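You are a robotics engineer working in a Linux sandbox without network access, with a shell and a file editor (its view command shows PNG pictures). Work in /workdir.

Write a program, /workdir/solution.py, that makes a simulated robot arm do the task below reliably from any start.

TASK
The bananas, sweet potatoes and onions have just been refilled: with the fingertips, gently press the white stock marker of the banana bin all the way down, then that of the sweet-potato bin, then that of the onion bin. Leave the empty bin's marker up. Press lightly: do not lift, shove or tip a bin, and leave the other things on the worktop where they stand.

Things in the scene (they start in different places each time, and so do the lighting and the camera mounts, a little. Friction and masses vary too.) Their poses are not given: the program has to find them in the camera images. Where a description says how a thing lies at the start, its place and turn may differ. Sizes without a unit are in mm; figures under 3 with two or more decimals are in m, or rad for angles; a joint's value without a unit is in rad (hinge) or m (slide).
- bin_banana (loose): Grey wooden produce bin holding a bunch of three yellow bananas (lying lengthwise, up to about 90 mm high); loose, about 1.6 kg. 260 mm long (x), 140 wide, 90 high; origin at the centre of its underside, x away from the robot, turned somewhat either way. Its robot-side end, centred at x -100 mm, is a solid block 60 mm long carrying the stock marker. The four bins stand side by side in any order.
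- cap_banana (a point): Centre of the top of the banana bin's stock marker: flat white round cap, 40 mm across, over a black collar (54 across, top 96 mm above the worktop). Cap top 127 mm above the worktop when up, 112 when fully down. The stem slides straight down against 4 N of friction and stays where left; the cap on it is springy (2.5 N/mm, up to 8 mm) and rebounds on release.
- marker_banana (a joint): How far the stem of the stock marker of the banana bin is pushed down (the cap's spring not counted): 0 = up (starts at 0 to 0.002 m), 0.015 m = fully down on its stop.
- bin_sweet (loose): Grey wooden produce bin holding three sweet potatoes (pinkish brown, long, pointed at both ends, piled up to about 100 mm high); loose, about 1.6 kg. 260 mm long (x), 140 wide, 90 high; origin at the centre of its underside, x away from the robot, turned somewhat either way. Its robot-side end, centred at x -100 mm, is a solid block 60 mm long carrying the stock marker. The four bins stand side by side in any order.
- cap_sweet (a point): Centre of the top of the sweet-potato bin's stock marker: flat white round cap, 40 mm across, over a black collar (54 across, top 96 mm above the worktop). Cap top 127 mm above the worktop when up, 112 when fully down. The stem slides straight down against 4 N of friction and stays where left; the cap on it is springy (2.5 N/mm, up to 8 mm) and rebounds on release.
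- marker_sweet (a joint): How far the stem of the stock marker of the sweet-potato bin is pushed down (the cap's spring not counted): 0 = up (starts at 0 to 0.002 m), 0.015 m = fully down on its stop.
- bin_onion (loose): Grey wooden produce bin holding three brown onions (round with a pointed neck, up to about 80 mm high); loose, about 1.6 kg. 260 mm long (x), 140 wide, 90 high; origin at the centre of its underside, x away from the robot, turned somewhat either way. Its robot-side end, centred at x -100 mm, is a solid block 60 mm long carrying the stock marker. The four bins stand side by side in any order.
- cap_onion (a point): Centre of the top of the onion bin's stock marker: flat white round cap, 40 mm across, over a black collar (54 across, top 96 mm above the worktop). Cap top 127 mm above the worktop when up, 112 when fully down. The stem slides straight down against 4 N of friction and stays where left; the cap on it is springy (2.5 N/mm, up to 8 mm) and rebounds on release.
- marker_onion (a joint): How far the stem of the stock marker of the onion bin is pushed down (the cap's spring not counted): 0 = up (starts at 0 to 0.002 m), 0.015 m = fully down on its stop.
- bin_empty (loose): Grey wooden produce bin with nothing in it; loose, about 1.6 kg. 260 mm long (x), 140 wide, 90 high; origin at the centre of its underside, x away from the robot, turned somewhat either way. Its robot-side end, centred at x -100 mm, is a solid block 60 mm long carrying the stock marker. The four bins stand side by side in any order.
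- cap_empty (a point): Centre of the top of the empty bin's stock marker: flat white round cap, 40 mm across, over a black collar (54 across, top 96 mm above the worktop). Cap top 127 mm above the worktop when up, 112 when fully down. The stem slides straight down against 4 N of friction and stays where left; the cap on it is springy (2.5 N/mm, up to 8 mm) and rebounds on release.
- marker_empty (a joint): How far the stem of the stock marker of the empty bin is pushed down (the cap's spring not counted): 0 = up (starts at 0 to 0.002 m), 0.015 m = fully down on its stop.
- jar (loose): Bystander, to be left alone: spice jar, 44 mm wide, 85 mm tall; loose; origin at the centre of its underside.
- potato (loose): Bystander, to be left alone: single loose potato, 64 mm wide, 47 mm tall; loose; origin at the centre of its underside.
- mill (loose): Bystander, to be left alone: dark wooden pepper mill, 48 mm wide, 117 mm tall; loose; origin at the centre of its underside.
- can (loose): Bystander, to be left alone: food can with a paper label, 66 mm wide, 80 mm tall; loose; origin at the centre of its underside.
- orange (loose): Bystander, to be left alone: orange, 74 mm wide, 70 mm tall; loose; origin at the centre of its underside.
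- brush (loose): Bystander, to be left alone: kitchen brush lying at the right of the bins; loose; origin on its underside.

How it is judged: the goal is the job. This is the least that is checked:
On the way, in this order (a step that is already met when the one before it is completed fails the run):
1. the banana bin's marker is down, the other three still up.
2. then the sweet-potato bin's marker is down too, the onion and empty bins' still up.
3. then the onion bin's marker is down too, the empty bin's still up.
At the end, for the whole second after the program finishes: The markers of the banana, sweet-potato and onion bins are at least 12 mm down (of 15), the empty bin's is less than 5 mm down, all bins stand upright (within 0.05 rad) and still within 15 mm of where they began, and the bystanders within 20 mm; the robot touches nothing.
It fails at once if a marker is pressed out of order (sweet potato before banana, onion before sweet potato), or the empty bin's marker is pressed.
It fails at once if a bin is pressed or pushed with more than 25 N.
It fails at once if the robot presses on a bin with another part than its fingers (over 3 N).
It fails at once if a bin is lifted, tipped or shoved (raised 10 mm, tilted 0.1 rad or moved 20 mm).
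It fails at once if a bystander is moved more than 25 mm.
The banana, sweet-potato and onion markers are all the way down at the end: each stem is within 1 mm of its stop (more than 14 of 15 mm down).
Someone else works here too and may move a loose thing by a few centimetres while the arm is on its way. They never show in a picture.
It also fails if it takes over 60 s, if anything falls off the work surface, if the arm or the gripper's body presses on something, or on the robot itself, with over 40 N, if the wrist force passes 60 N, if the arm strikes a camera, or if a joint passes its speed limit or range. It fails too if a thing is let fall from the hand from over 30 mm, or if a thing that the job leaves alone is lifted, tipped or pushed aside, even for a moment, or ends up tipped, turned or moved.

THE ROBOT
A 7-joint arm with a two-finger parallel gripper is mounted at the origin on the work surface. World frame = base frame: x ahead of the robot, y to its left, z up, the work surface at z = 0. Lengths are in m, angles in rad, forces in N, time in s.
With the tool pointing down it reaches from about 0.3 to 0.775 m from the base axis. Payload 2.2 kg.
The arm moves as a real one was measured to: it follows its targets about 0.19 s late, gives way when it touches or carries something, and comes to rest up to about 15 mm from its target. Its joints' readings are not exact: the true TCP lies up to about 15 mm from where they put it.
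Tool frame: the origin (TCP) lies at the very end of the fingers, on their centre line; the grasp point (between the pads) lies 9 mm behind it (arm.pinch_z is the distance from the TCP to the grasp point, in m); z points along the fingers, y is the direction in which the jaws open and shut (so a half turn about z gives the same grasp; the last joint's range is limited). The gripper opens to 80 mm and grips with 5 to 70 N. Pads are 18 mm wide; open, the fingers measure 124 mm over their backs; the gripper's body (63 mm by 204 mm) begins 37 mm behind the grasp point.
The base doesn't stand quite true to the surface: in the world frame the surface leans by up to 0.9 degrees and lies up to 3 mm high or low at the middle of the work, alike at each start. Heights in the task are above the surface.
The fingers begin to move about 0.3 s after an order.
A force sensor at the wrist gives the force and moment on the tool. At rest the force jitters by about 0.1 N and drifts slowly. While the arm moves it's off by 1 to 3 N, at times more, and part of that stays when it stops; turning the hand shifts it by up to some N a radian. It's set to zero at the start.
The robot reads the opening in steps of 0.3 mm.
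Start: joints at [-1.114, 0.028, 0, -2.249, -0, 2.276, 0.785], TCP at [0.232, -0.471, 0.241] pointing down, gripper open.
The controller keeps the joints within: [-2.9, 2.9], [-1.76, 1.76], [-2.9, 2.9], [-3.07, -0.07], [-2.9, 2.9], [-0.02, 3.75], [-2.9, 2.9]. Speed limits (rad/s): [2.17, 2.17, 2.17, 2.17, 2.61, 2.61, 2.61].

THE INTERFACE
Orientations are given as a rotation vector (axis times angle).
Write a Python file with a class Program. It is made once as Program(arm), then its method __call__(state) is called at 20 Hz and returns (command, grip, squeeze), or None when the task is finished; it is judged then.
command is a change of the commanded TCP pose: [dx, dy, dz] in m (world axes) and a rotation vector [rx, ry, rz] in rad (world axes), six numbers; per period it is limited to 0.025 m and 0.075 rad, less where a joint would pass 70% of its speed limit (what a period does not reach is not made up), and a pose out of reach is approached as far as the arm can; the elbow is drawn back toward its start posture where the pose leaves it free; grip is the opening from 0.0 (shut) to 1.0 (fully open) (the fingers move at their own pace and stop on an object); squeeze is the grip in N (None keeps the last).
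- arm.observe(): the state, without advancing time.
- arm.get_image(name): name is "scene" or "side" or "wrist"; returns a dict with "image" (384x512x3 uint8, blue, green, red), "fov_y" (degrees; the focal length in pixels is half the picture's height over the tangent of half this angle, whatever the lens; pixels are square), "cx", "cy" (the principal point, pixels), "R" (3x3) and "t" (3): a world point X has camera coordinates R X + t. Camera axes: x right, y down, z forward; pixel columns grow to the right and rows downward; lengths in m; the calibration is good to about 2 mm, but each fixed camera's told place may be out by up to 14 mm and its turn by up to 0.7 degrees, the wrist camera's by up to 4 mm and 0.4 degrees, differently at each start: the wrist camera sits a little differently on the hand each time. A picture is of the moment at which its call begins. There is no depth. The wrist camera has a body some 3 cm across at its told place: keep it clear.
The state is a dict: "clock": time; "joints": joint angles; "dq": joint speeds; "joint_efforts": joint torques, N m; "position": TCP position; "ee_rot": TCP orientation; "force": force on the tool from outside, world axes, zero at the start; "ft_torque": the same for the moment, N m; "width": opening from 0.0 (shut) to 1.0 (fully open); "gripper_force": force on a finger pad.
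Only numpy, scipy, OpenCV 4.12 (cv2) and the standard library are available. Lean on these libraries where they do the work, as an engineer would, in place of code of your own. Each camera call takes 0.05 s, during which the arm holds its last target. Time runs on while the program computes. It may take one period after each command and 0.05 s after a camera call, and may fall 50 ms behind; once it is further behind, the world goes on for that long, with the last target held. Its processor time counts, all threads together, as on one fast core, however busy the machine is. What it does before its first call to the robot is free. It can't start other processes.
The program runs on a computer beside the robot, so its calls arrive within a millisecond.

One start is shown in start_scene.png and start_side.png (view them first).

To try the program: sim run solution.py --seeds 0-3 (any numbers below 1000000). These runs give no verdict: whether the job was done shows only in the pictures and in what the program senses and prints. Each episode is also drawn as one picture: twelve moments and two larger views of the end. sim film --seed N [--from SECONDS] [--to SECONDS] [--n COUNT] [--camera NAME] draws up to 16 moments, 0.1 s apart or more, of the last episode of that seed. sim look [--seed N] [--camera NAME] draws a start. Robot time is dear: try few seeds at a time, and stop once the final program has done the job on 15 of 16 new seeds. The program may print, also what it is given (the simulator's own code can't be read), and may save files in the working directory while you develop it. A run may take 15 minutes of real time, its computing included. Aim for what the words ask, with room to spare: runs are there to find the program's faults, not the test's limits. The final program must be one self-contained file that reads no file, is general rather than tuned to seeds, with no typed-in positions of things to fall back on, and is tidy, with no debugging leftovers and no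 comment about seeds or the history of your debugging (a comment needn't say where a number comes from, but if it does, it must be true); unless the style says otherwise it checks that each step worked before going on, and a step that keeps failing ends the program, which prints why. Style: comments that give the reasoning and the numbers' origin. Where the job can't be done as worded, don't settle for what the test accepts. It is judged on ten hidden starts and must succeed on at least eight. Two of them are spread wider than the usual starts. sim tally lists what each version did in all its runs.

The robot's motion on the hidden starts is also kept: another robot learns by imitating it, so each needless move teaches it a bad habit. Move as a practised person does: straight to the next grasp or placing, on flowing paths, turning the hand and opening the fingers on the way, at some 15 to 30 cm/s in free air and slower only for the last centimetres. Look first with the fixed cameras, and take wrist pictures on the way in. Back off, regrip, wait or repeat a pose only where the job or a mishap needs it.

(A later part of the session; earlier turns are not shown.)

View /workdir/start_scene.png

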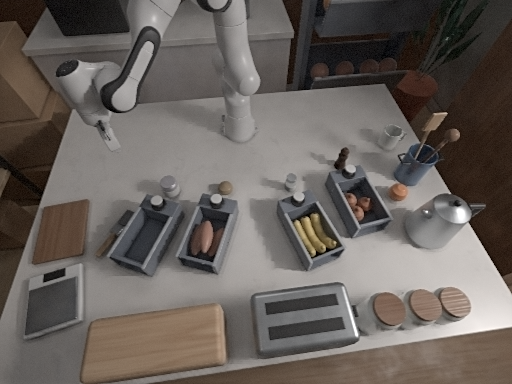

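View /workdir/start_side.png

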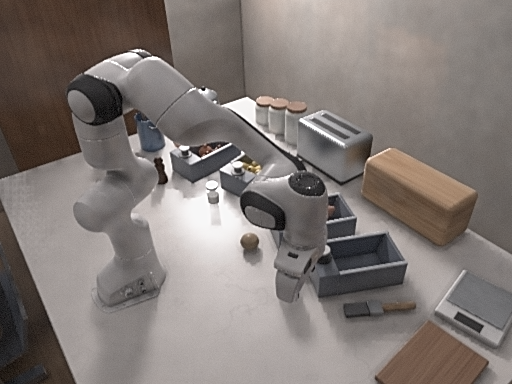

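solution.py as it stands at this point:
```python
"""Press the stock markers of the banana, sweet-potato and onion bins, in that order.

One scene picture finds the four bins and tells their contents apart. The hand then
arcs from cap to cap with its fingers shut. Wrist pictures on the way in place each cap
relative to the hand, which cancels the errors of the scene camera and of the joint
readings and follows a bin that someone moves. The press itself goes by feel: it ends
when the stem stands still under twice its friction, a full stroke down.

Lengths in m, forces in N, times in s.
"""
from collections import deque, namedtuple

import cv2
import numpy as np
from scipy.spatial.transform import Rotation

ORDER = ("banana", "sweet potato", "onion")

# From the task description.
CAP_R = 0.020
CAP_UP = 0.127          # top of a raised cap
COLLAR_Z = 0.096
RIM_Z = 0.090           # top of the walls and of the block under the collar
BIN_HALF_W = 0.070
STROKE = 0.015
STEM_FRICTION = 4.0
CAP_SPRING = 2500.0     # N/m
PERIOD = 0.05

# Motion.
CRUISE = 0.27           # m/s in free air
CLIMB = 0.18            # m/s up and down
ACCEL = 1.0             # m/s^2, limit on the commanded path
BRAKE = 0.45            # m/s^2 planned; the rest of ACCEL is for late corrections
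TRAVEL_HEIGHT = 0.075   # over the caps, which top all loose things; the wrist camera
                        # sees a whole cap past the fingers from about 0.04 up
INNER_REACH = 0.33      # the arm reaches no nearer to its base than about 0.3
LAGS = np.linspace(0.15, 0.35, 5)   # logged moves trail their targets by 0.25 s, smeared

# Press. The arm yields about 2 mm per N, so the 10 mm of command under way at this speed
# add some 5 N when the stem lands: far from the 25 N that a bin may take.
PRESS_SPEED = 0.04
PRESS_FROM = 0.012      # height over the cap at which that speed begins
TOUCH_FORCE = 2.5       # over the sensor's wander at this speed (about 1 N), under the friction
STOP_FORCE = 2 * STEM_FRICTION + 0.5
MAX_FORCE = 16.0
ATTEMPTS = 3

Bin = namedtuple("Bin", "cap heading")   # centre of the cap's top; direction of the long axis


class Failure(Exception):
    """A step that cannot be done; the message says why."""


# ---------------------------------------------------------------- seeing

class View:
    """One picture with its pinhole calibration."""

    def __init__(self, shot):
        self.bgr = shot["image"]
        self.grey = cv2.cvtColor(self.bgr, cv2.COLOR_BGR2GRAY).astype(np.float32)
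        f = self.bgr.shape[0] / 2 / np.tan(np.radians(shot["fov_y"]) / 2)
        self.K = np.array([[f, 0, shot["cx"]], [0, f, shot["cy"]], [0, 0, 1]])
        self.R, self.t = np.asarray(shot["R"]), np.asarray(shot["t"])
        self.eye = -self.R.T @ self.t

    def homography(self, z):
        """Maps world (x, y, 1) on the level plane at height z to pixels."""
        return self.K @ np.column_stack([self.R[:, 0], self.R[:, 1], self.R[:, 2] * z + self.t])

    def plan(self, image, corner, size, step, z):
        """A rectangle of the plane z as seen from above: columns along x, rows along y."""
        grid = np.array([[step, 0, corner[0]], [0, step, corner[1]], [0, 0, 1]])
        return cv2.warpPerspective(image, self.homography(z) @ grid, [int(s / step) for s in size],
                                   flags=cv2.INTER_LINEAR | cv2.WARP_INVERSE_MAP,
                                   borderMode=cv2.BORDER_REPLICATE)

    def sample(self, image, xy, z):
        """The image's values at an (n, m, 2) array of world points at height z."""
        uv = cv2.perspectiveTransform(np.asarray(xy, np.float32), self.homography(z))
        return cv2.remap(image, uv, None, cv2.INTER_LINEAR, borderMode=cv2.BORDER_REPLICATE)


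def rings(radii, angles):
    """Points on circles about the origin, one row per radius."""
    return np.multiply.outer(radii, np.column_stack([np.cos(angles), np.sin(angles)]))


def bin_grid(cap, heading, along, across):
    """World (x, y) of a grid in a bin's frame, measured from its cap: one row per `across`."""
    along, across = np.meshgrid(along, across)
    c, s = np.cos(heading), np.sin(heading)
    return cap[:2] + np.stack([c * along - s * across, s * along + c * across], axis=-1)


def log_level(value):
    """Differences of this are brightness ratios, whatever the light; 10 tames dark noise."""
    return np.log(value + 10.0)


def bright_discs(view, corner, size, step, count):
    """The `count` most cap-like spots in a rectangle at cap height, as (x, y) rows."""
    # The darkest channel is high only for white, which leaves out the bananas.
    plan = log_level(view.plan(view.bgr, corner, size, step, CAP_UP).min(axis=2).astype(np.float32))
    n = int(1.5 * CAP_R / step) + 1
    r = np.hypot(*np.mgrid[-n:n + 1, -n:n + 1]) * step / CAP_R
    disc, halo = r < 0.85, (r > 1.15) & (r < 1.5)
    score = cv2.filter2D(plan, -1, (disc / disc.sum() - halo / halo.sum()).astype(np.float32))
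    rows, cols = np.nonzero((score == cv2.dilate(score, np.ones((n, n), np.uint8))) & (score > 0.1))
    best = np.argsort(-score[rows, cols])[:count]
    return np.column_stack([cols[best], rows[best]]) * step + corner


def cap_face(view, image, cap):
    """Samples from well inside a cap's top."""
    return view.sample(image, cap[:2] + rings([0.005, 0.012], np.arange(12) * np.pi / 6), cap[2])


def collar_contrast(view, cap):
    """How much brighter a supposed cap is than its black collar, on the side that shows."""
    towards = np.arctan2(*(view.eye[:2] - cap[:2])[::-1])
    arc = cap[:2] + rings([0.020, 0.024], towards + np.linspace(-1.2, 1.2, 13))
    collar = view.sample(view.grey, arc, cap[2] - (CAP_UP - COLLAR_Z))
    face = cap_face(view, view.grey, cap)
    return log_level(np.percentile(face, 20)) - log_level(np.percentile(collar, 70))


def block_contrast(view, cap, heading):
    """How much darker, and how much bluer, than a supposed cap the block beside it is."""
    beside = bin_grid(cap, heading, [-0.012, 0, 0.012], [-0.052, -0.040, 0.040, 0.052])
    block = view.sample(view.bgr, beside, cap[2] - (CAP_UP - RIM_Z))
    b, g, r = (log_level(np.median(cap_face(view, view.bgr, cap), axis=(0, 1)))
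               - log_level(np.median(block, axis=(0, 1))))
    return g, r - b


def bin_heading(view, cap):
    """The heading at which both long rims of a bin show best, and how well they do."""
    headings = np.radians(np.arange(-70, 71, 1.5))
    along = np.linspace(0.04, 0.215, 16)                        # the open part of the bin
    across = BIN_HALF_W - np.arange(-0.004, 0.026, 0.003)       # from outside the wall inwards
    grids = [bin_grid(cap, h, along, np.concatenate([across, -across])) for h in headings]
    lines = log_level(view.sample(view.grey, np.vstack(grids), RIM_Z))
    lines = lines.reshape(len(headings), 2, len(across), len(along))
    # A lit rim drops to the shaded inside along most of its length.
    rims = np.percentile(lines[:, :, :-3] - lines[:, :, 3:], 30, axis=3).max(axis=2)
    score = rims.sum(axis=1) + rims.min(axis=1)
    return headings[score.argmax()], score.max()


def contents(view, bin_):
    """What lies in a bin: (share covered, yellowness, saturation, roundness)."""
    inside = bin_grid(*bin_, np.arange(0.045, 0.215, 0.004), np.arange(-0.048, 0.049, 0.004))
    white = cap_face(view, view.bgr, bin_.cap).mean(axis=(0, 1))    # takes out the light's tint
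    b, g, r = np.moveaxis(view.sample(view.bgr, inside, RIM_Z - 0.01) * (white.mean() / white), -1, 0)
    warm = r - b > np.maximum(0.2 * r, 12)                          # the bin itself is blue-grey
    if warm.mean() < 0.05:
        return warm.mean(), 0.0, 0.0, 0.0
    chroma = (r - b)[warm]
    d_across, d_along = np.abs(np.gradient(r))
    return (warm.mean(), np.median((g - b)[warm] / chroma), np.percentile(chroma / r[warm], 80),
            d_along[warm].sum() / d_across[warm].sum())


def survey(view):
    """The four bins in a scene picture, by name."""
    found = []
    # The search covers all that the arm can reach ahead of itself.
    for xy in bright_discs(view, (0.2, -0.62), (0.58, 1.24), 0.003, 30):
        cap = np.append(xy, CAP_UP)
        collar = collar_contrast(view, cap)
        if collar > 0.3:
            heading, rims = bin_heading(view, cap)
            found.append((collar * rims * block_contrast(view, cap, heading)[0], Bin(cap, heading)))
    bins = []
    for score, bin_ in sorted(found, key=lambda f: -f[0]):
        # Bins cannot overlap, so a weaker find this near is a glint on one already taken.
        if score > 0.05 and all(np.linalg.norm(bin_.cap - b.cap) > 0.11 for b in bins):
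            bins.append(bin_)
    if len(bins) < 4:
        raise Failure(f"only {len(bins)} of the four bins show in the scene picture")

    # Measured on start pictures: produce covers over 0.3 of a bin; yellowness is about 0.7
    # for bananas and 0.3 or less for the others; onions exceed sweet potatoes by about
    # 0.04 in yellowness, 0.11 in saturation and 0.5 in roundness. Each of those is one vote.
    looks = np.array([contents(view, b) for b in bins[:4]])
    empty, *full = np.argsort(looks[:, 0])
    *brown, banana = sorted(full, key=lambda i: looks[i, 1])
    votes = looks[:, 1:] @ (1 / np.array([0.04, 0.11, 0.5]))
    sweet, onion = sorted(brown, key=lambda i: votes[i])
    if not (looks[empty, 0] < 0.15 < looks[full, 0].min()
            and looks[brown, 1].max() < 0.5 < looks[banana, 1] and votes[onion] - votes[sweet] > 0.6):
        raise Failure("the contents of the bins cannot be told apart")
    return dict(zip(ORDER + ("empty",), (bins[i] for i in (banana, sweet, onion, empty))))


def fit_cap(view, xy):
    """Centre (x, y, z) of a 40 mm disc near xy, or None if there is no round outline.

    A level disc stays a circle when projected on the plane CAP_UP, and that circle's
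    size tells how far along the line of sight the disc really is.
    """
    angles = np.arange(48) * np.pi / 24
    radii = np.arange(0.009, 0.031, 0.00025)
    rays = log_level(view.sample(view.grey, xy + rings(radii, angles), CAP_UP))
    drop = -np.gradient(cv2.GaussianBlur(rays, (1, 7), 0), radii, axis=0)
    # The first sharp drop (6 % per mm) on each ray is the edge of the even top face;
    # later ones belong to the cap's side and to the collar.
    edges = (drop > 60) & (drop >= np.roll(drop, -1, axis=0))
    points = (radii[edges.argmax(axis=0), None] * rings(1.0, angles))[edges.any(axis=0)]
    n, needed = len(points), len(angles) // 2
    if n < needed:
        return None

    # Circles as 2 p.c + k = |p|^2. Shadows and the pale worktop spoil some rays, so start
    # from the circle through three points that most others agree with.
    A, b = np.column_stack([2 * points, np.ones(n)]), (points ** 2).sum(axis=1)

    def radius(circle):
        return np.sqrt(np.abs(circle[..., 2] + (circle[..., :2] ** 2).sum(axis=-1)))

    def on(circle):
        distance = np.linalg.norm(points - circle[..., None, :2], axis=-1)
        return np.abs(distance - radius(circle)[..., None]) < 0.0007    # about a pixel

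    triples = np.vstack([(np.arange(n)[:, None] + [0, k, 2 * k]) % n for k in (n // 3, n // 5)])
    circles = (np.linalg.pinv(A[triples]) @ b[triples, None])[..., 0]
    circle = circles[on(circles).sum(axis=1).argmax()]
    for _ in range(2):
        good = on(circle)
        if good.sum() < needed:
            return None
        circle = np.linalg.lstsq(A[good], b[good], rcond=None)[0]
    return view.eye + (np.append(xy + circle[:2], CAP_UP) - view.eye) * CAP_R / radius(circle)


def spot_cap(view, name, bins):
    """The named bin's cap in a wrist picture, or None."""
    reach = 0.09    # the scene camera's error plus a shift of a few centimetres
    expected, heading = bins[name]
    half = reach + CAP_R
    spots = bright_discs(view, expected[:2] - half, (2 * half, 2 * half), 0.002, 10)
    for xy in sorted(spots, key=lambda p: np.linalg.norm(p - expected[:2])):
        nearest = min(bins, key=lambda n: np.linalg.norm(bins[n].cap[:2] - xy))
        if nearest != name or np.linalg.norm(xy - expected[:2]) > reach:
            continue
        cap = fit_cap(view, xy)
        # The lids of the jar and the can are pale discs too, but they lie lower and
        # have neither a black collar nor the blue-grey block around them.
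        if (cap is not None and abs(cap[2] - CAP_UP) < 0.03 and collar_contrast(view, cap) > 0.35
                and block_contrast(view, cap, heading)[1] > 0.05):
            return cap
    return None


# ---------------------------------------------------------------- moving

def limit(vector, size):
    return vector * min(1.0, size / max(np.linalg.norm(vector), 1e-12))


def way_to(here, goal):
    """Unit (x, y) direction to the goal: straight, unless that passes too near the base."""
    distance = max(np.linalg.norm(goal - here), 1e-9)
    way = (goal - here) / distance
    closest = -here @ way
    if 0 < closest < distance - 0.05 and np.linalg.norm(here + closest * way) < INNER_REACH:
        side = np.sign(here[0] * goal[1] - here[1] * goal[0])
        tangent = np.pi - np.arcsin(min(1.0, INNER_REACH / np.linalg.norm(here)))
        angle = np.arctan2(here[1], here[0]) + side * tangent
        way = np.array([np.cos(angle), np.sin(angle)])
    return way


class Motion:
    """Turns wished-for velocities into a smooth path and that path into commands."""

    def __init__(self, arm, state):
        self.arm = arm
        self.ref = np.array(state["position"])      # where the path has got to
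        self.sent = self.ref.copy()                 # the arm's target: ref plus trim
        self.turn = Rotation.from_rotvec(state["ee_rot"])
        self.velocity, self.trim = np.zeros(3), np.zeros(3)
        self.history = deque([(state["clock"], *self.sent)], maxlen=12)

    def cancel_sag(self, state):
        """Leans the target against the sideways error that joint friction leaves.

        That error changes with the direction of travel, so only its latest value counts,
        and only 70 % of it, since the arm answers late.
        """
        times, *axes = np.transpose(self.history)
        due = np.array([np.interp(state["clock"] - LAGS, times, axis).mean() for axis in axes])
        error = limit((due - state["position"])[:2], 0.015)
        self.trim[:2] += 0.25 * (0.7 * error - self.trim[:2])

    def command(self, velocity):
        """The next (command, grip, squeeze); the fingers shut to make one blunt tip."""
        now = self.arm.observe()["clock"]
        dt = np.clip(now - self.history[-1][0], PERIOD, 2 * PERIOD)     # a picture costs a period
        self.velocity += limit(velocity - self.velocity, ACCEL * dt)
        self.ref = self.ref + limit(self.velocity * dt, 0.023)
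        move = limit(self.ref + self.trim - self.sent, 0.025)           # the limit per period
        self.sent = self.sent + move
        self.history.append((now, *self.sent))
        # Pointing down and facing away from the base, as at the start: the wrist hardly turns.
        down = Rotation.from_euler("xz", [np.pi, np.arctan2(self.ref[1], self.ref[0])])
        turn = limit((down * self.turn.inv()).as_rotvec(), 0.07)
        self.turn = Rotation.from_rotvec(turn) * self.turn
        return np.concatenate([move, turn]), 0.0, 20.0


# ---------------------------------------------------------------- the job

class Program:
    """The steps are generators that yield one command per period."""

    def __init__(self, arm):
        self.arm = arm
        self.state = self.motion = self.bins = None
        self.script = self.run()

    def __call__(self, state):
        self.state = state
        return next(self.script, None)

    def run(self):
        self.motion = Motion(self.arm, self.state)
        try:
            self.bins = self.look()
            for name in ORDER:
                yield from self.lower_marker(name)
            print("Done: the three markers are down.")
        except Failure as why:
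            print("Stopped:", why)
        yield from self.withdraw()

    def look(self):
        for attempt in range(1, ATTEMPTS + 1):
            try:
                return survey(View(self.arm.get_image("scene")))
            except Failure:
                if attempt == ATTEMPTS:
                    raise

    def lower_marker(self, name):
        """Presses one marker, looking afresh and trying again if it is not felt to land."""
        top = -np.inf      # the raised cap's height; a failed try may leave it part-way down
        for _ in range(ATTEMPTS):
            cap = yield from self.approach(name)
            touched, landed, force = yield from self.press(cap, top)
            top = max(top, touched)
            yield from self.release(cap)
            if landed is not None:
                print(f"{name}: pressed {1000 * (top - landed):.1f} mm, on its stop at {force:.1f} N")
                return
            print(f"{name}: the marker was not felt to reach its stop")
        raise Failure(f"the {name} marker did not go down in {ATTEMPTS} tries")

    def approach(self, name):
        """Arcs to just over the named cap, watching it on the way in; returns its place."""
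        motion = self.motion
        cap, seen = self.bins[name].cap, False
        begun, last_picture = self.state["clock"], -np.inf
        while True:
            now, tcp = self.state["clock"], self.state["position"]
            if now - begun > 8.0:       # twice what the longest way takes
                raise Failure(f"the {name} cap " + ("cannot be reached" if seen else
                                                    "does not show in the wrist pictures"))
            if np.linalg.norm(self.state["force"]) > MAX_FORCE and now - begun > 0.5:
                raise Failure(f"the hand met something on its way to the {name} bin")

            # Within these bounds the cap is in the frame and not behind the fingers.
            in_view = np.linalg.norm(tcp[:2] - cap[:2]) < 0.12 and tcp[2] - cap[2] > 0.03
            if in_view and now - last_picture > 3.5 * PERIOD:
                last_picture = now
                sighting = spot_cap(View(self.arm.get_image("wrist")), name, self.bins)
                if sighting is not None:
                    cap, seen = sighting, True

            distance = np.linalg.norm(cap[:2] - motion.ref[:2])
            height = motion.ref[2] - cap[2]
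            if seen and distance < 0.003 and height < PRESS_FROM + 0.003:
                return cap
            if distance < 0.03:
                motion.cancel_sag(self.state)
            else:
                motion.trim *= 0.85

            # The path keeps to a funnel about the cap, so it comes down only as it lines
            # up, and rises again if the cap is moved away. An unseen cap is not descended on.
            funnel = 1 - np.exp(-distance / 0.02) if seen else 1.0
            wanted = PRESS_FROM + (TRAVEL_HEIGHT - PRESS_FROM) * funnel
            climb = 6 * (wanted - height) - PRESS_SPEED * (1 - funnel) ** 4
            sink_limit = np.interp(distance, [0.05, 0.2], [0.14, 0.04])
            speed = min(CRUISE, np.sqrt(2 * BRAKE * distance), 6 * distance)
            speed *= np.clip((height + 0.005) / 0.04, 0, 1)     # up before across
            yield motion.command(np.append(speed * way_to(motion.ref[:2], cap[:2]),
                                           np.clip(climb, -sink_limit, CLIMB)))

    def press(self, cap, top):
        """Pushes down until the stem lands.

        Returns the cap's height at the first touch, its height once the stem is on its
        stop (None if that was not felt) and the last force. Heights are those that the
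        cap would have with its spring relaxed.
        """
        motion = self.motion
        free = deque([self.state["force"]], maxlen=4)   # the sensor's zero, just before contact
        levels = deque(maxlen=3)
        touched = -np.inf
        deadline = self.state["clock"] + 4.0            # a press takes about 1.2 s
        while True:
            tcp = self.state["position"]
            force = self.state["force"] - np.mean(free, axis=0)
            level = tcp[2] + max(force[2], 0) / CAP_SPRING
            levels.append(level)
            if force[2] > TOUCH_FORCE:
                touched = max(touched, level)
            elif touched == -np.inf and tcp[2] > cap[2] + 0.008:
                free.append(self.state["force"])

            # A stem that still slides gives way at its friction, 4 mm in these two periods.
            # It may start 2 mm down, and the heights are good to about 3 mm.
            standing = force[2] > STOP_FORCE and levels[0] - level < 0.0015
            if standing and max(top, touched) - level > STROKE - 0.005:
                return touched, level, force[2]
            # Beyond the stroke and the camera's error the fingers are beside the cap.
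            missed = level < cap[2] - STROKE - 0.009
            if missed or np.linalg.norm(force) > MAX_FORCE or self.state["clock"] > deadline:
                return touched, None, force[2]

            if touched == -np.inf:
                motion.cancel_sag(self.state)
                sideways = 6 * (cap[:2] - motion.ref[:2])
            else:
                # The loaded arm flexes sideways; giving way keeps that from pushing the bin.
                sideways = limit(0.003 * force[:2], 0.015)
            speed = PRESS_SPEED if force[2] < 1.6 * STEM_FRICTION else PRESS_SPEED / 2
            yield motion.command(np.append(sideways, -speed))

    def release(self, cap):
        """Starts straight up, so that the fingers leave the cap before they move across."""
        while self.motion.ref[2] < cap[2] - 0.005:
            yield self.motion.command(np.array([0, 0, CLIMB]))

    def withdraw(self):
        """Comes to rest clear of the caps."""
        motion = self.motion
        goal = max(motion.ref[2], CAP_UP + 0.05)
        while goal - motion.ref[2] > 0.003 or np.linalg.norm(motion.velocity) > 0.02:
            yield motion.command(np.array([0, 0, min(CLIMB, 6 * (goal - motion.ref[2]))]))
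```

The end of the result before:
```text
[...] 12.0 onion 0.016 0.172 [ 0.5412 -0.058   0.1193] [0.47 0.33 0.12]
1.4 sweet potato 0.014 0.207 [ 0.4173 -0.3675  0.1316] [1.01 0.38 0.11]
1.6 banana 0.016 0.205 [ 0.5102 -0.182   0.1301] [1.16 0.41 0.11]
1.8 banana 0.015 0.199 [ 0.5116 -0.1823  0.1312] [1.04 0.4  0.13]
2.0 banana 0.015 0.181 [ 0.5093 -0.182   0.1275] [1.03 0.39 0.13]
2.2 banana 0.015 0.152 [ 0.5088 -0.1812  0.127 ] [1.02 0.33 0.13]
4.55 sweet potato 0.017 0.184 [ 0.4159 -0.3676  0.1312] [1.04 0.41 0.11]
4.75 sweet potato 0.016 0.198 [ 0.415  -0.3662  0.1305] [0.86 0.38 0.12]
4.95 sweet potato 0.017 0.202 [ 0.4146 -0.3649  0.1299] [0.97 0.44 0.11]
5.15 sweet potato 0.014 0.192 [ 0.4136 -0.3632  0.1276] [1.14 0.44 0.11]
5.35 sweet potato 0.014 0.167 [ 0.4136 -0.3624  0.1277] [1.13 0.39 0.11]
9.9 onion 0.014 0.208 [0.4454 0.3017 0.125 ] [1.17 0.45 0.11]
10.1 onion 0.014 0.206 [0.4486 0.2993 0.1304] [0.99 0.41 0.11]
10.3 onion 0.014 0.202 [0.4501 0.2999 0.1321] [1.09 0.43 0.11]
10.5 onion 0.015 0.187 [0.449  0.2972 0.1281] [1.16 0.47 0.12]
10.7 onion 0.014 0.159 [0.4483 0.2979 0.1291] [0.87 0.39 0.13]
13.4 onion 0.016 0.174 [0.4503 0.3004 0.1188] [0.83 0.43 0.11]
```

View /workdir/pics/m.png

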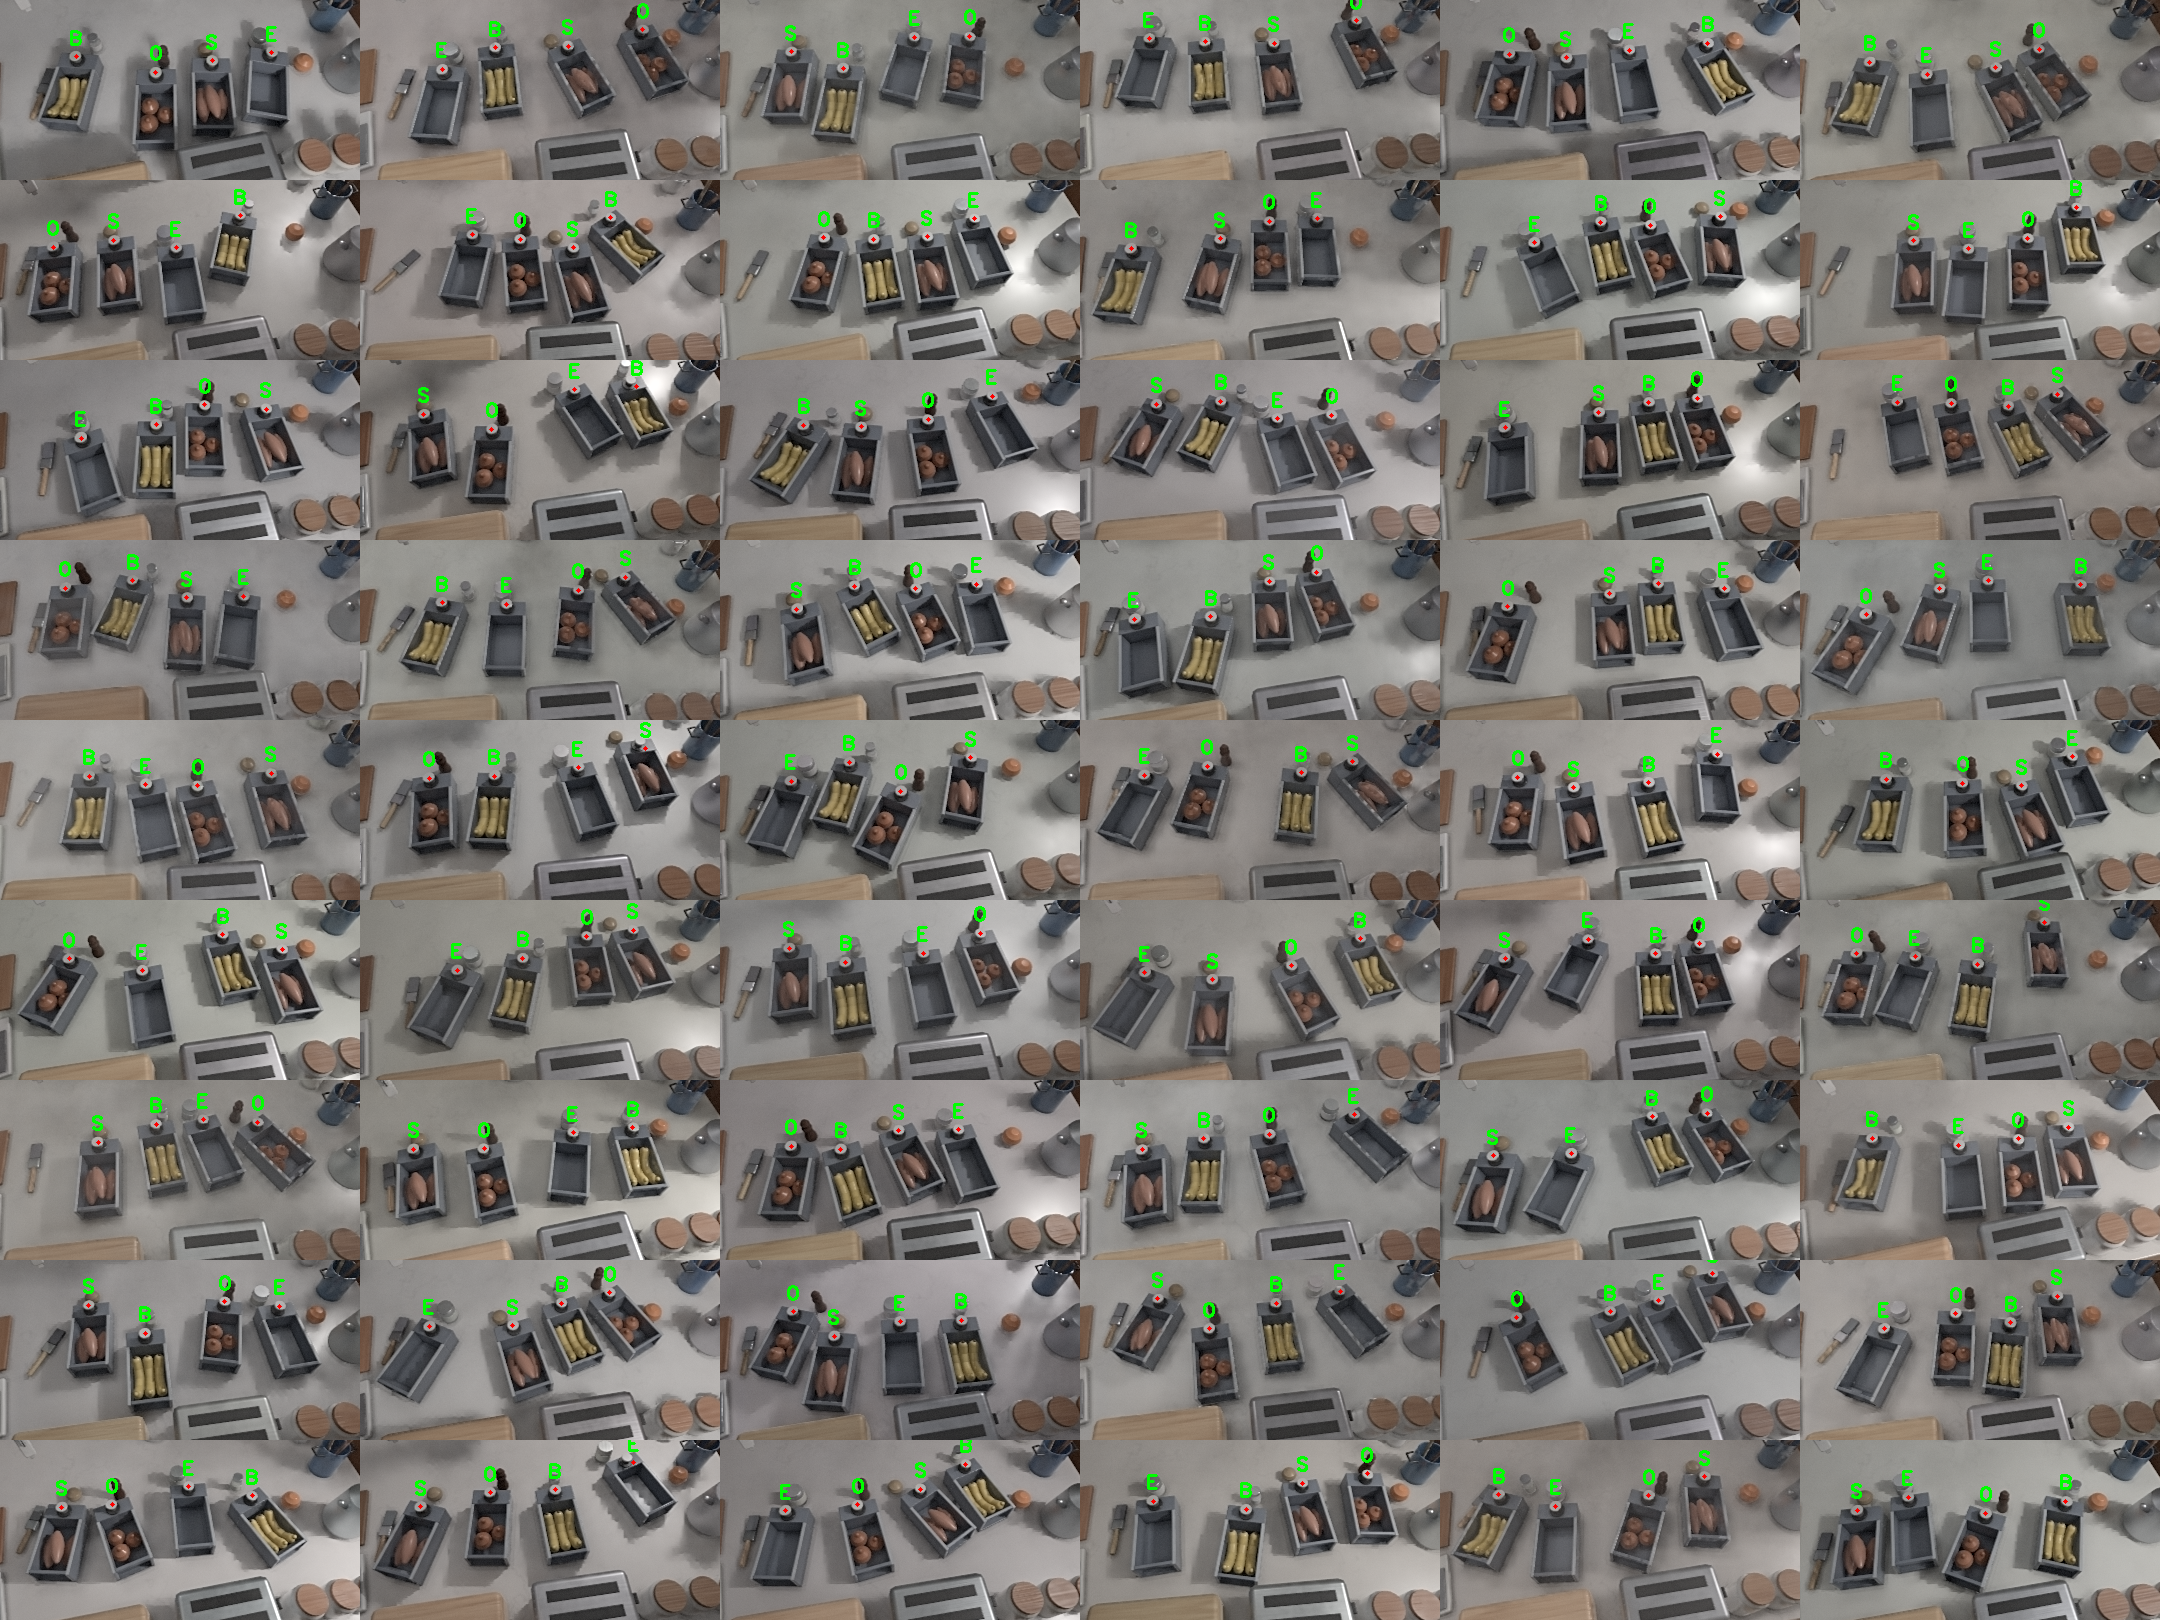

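```bash
cd /workdir; cat > t6.py <<'E'
from solution import *
import pickle,glob
ds=[pickle.load(open(f,'rb')) for f in sorted(glob.glob('data/p*.pkl'))]
shots=[d['scene'] for d in ds]+[dict(ds[5]['scene'],image=cv2.imread(f)) for f in sorted(glob.glob('looks/*.png'))]
ims=[]
for s in shots:
    v=View(s);B=survey(v)
    for b in sorted(B.values(),key=lambda b:b.cap[1]):
        p=cv2.resize(v.plan(v.bgr,b.cap[:2]-.05,(.1001,.1001),0.001,CAP_UP),(100,100));cv2.circle(p,(50,50),20,(0,0,255),1);ims.append(p)
ims+=[ims[0]*0]*4
cv2.imwrite('pics/m.png',np.vstack([np.hstack(ims[i:i+20]) for i in range(0,220,20)]))
E
python3 t6.py
```

View /workdir/pics/m.png

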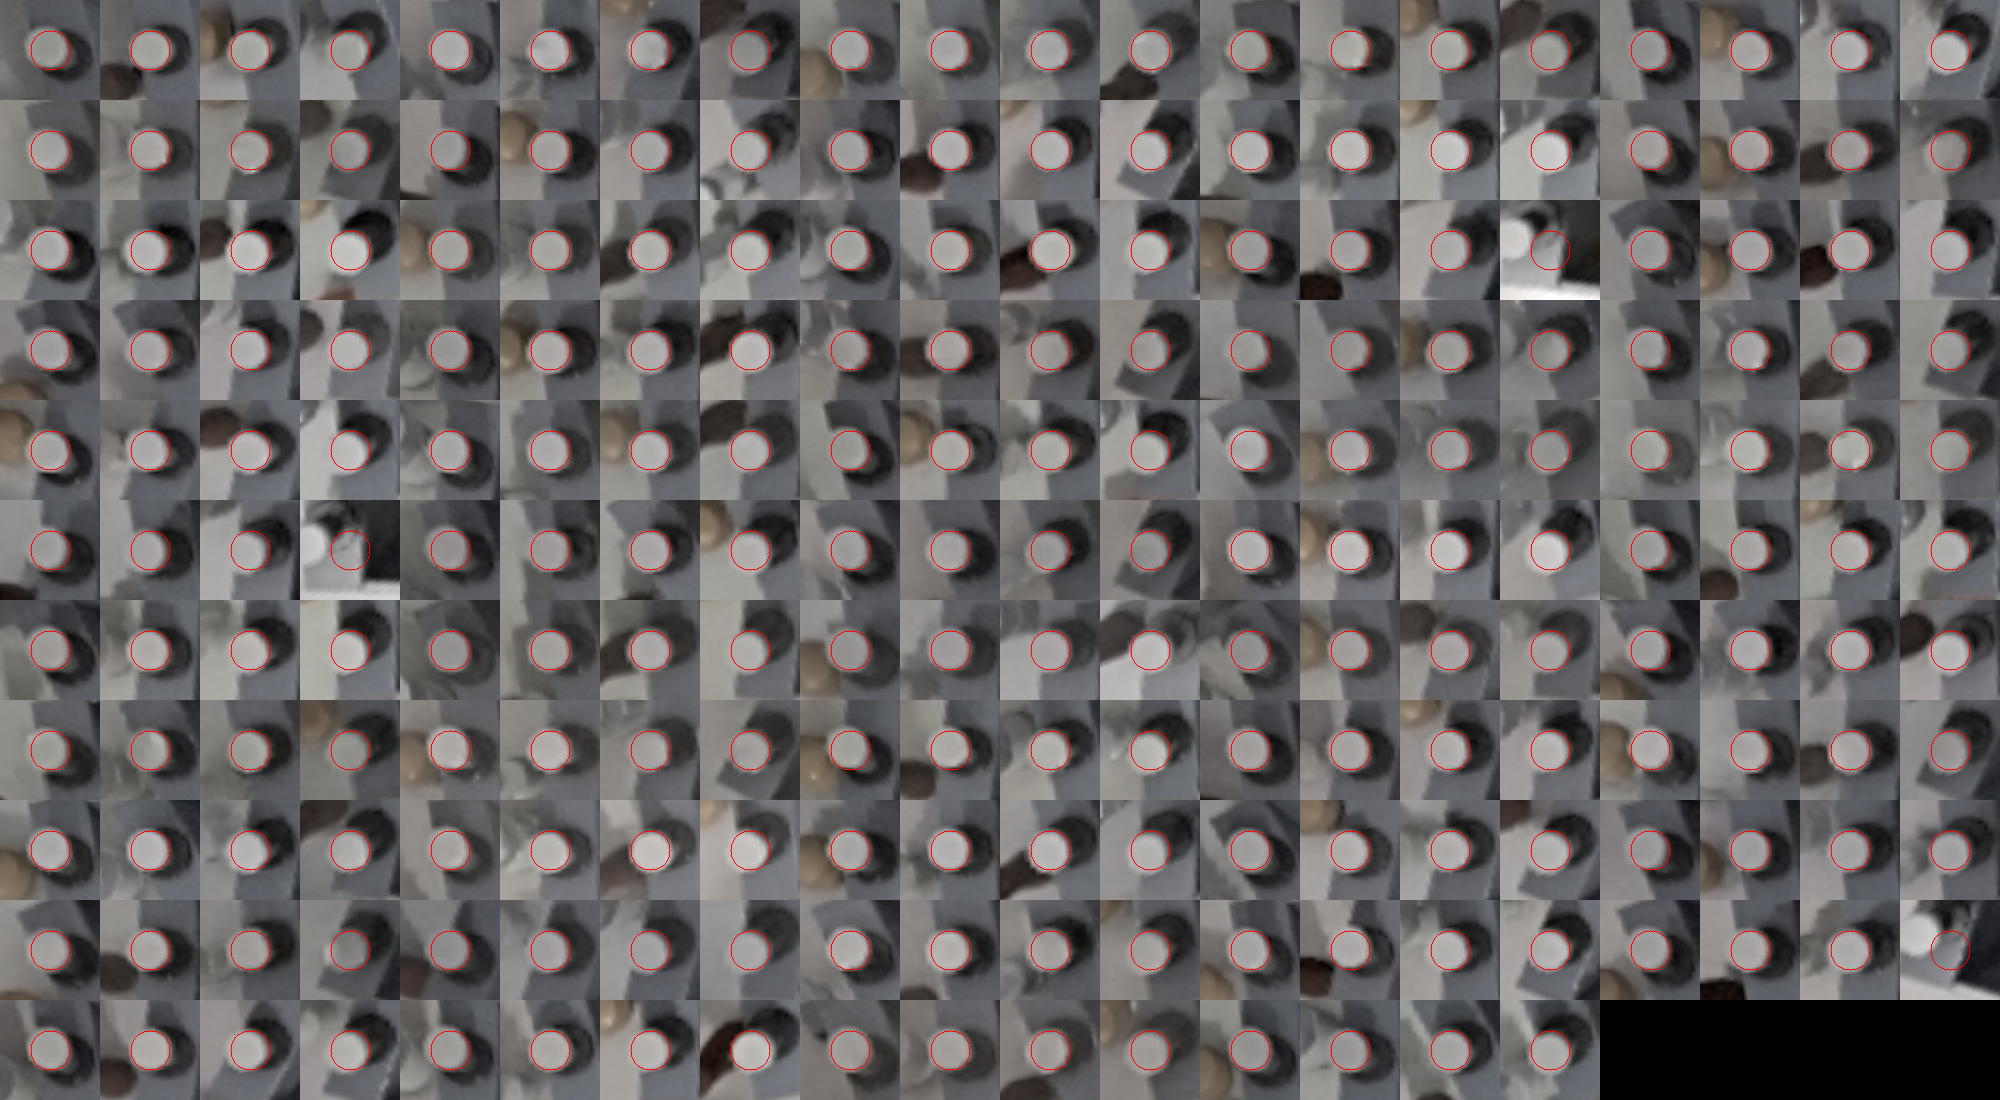

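```bash
cd /workdir; python3 - <<'E'
s=open('solution.py').read()
old=s[s.index("            found.append((collar * rims"):s.index("    if len(bins) < 4:")]
new='''            evidence = collar * rims * block_contrast(view, cap, heading)[0]
            if evidence > 0.05:     # true caps gave 0.2 or more on start pictures
                # In glare a corner of the block looks much like a cap, but is never as white.
                white = np.percentile(cap_face(view, view.grey, cap), 20)
                found.append((evidence * white ** 3, Bin(cap, heading)))
    bins = []
    for _, bin_ in sorted(found, key=lambda f: -f[0]):
        # Bins cannot overlap, so a weaker find this near is a glint on one already taken.
        if all(np.linalg.norm(bin_.cap - b.cap) > 0.11 for b in bins):
            bins.append(bin_)
'''
open('solution.py','w').write(s.replace(old,new))
E
python3 t4.py | head -1; python3 t6.py; mkdir -p old; mv data/r*.pkl old/; cat solution.py wrap.txt > dev.py; sim run dev.py --seeds 2-5
```

View /workdir/pics/m.png

```text
0.17194475857088512 [0.6163 0.7091 0.321  0.0372] 0.2412992053508332 0.17714032911111116
seed 2: ran (11.95 s)
  peaks (forces smoothed over 0.04 s; joint_speed as a share of its limit): {'wrist_N': 13.38, 'joint_speed': 0.22}
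  printed:
    banana: pressed 13.7 mm, on its stop at 11.3 N
    sweet potato: pressed 13.7 mm, on its stop at 9.5 N
    onion: pressed 13.3 mm, on its stop at 9.8 N
    Done: the three markers are down.
    data/r1799217212_7085.pkl
seed 3: ran (11.65 s)
  peaks (forces smoothed over 0.04 s; joint_speed as a share of its limit): {'wrist_N': 13.5, 'joint_speed': 0.23}
  printed:
    banana: pressed 13.3 mm, on its stop at 10.7 N
    sweet potato: pressed 13.4 mm, on its stop at 12.1 N
    onion: pressed 14.1 mm, on its stop at 10.4 N
    Done: the three markers are down.
    data/r1799217206_7091.pkl
seed 4: ran (11.1 s)
  peaks (forces smoothed over 0.04 s; joint_speed as a share of its limit): {'wrist_N': 12.66, 'joint_speed': 0.25}
  printed:
    banana: pressed 14.9 mm, on its stop at 11.1 N
    sweet potato: pressed 14.5 mm, on its stop at 11.0 N
    onion: pressed 14.1 mm, on its stop at 10.2 N
    Done: the three markers are down.
    data/r1799217205_7086.pkl
seed 5: ran (14.6 s)
  peaks (forces smoothed over 0.04 s; joint_speed as a share of its limit): {'wrist_N': 12.83, 'joint_speed': 0.31}
  printed:
    banana: pressed 14.6 mm, on its stop at 10.8 N
    sweet potato: pressed 14.8 mm, on its stop at 10.5 N
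    onion: pressed 13.2 mm, on its stop at 10.0 N
    Done: the three markers are down.
    data/r1799217211_7087.pkl
seed 2 drawn, picture: /workdir/pics/film_12_2.png
seed 3 drawn, picture: /workdir/pics/film_12_3.png
seed 4 drawn, picture: /workdir/pics/film_12_4.png
seed 5 drawn, picture: /workdir/pics/film_12_5.png
4 run
```

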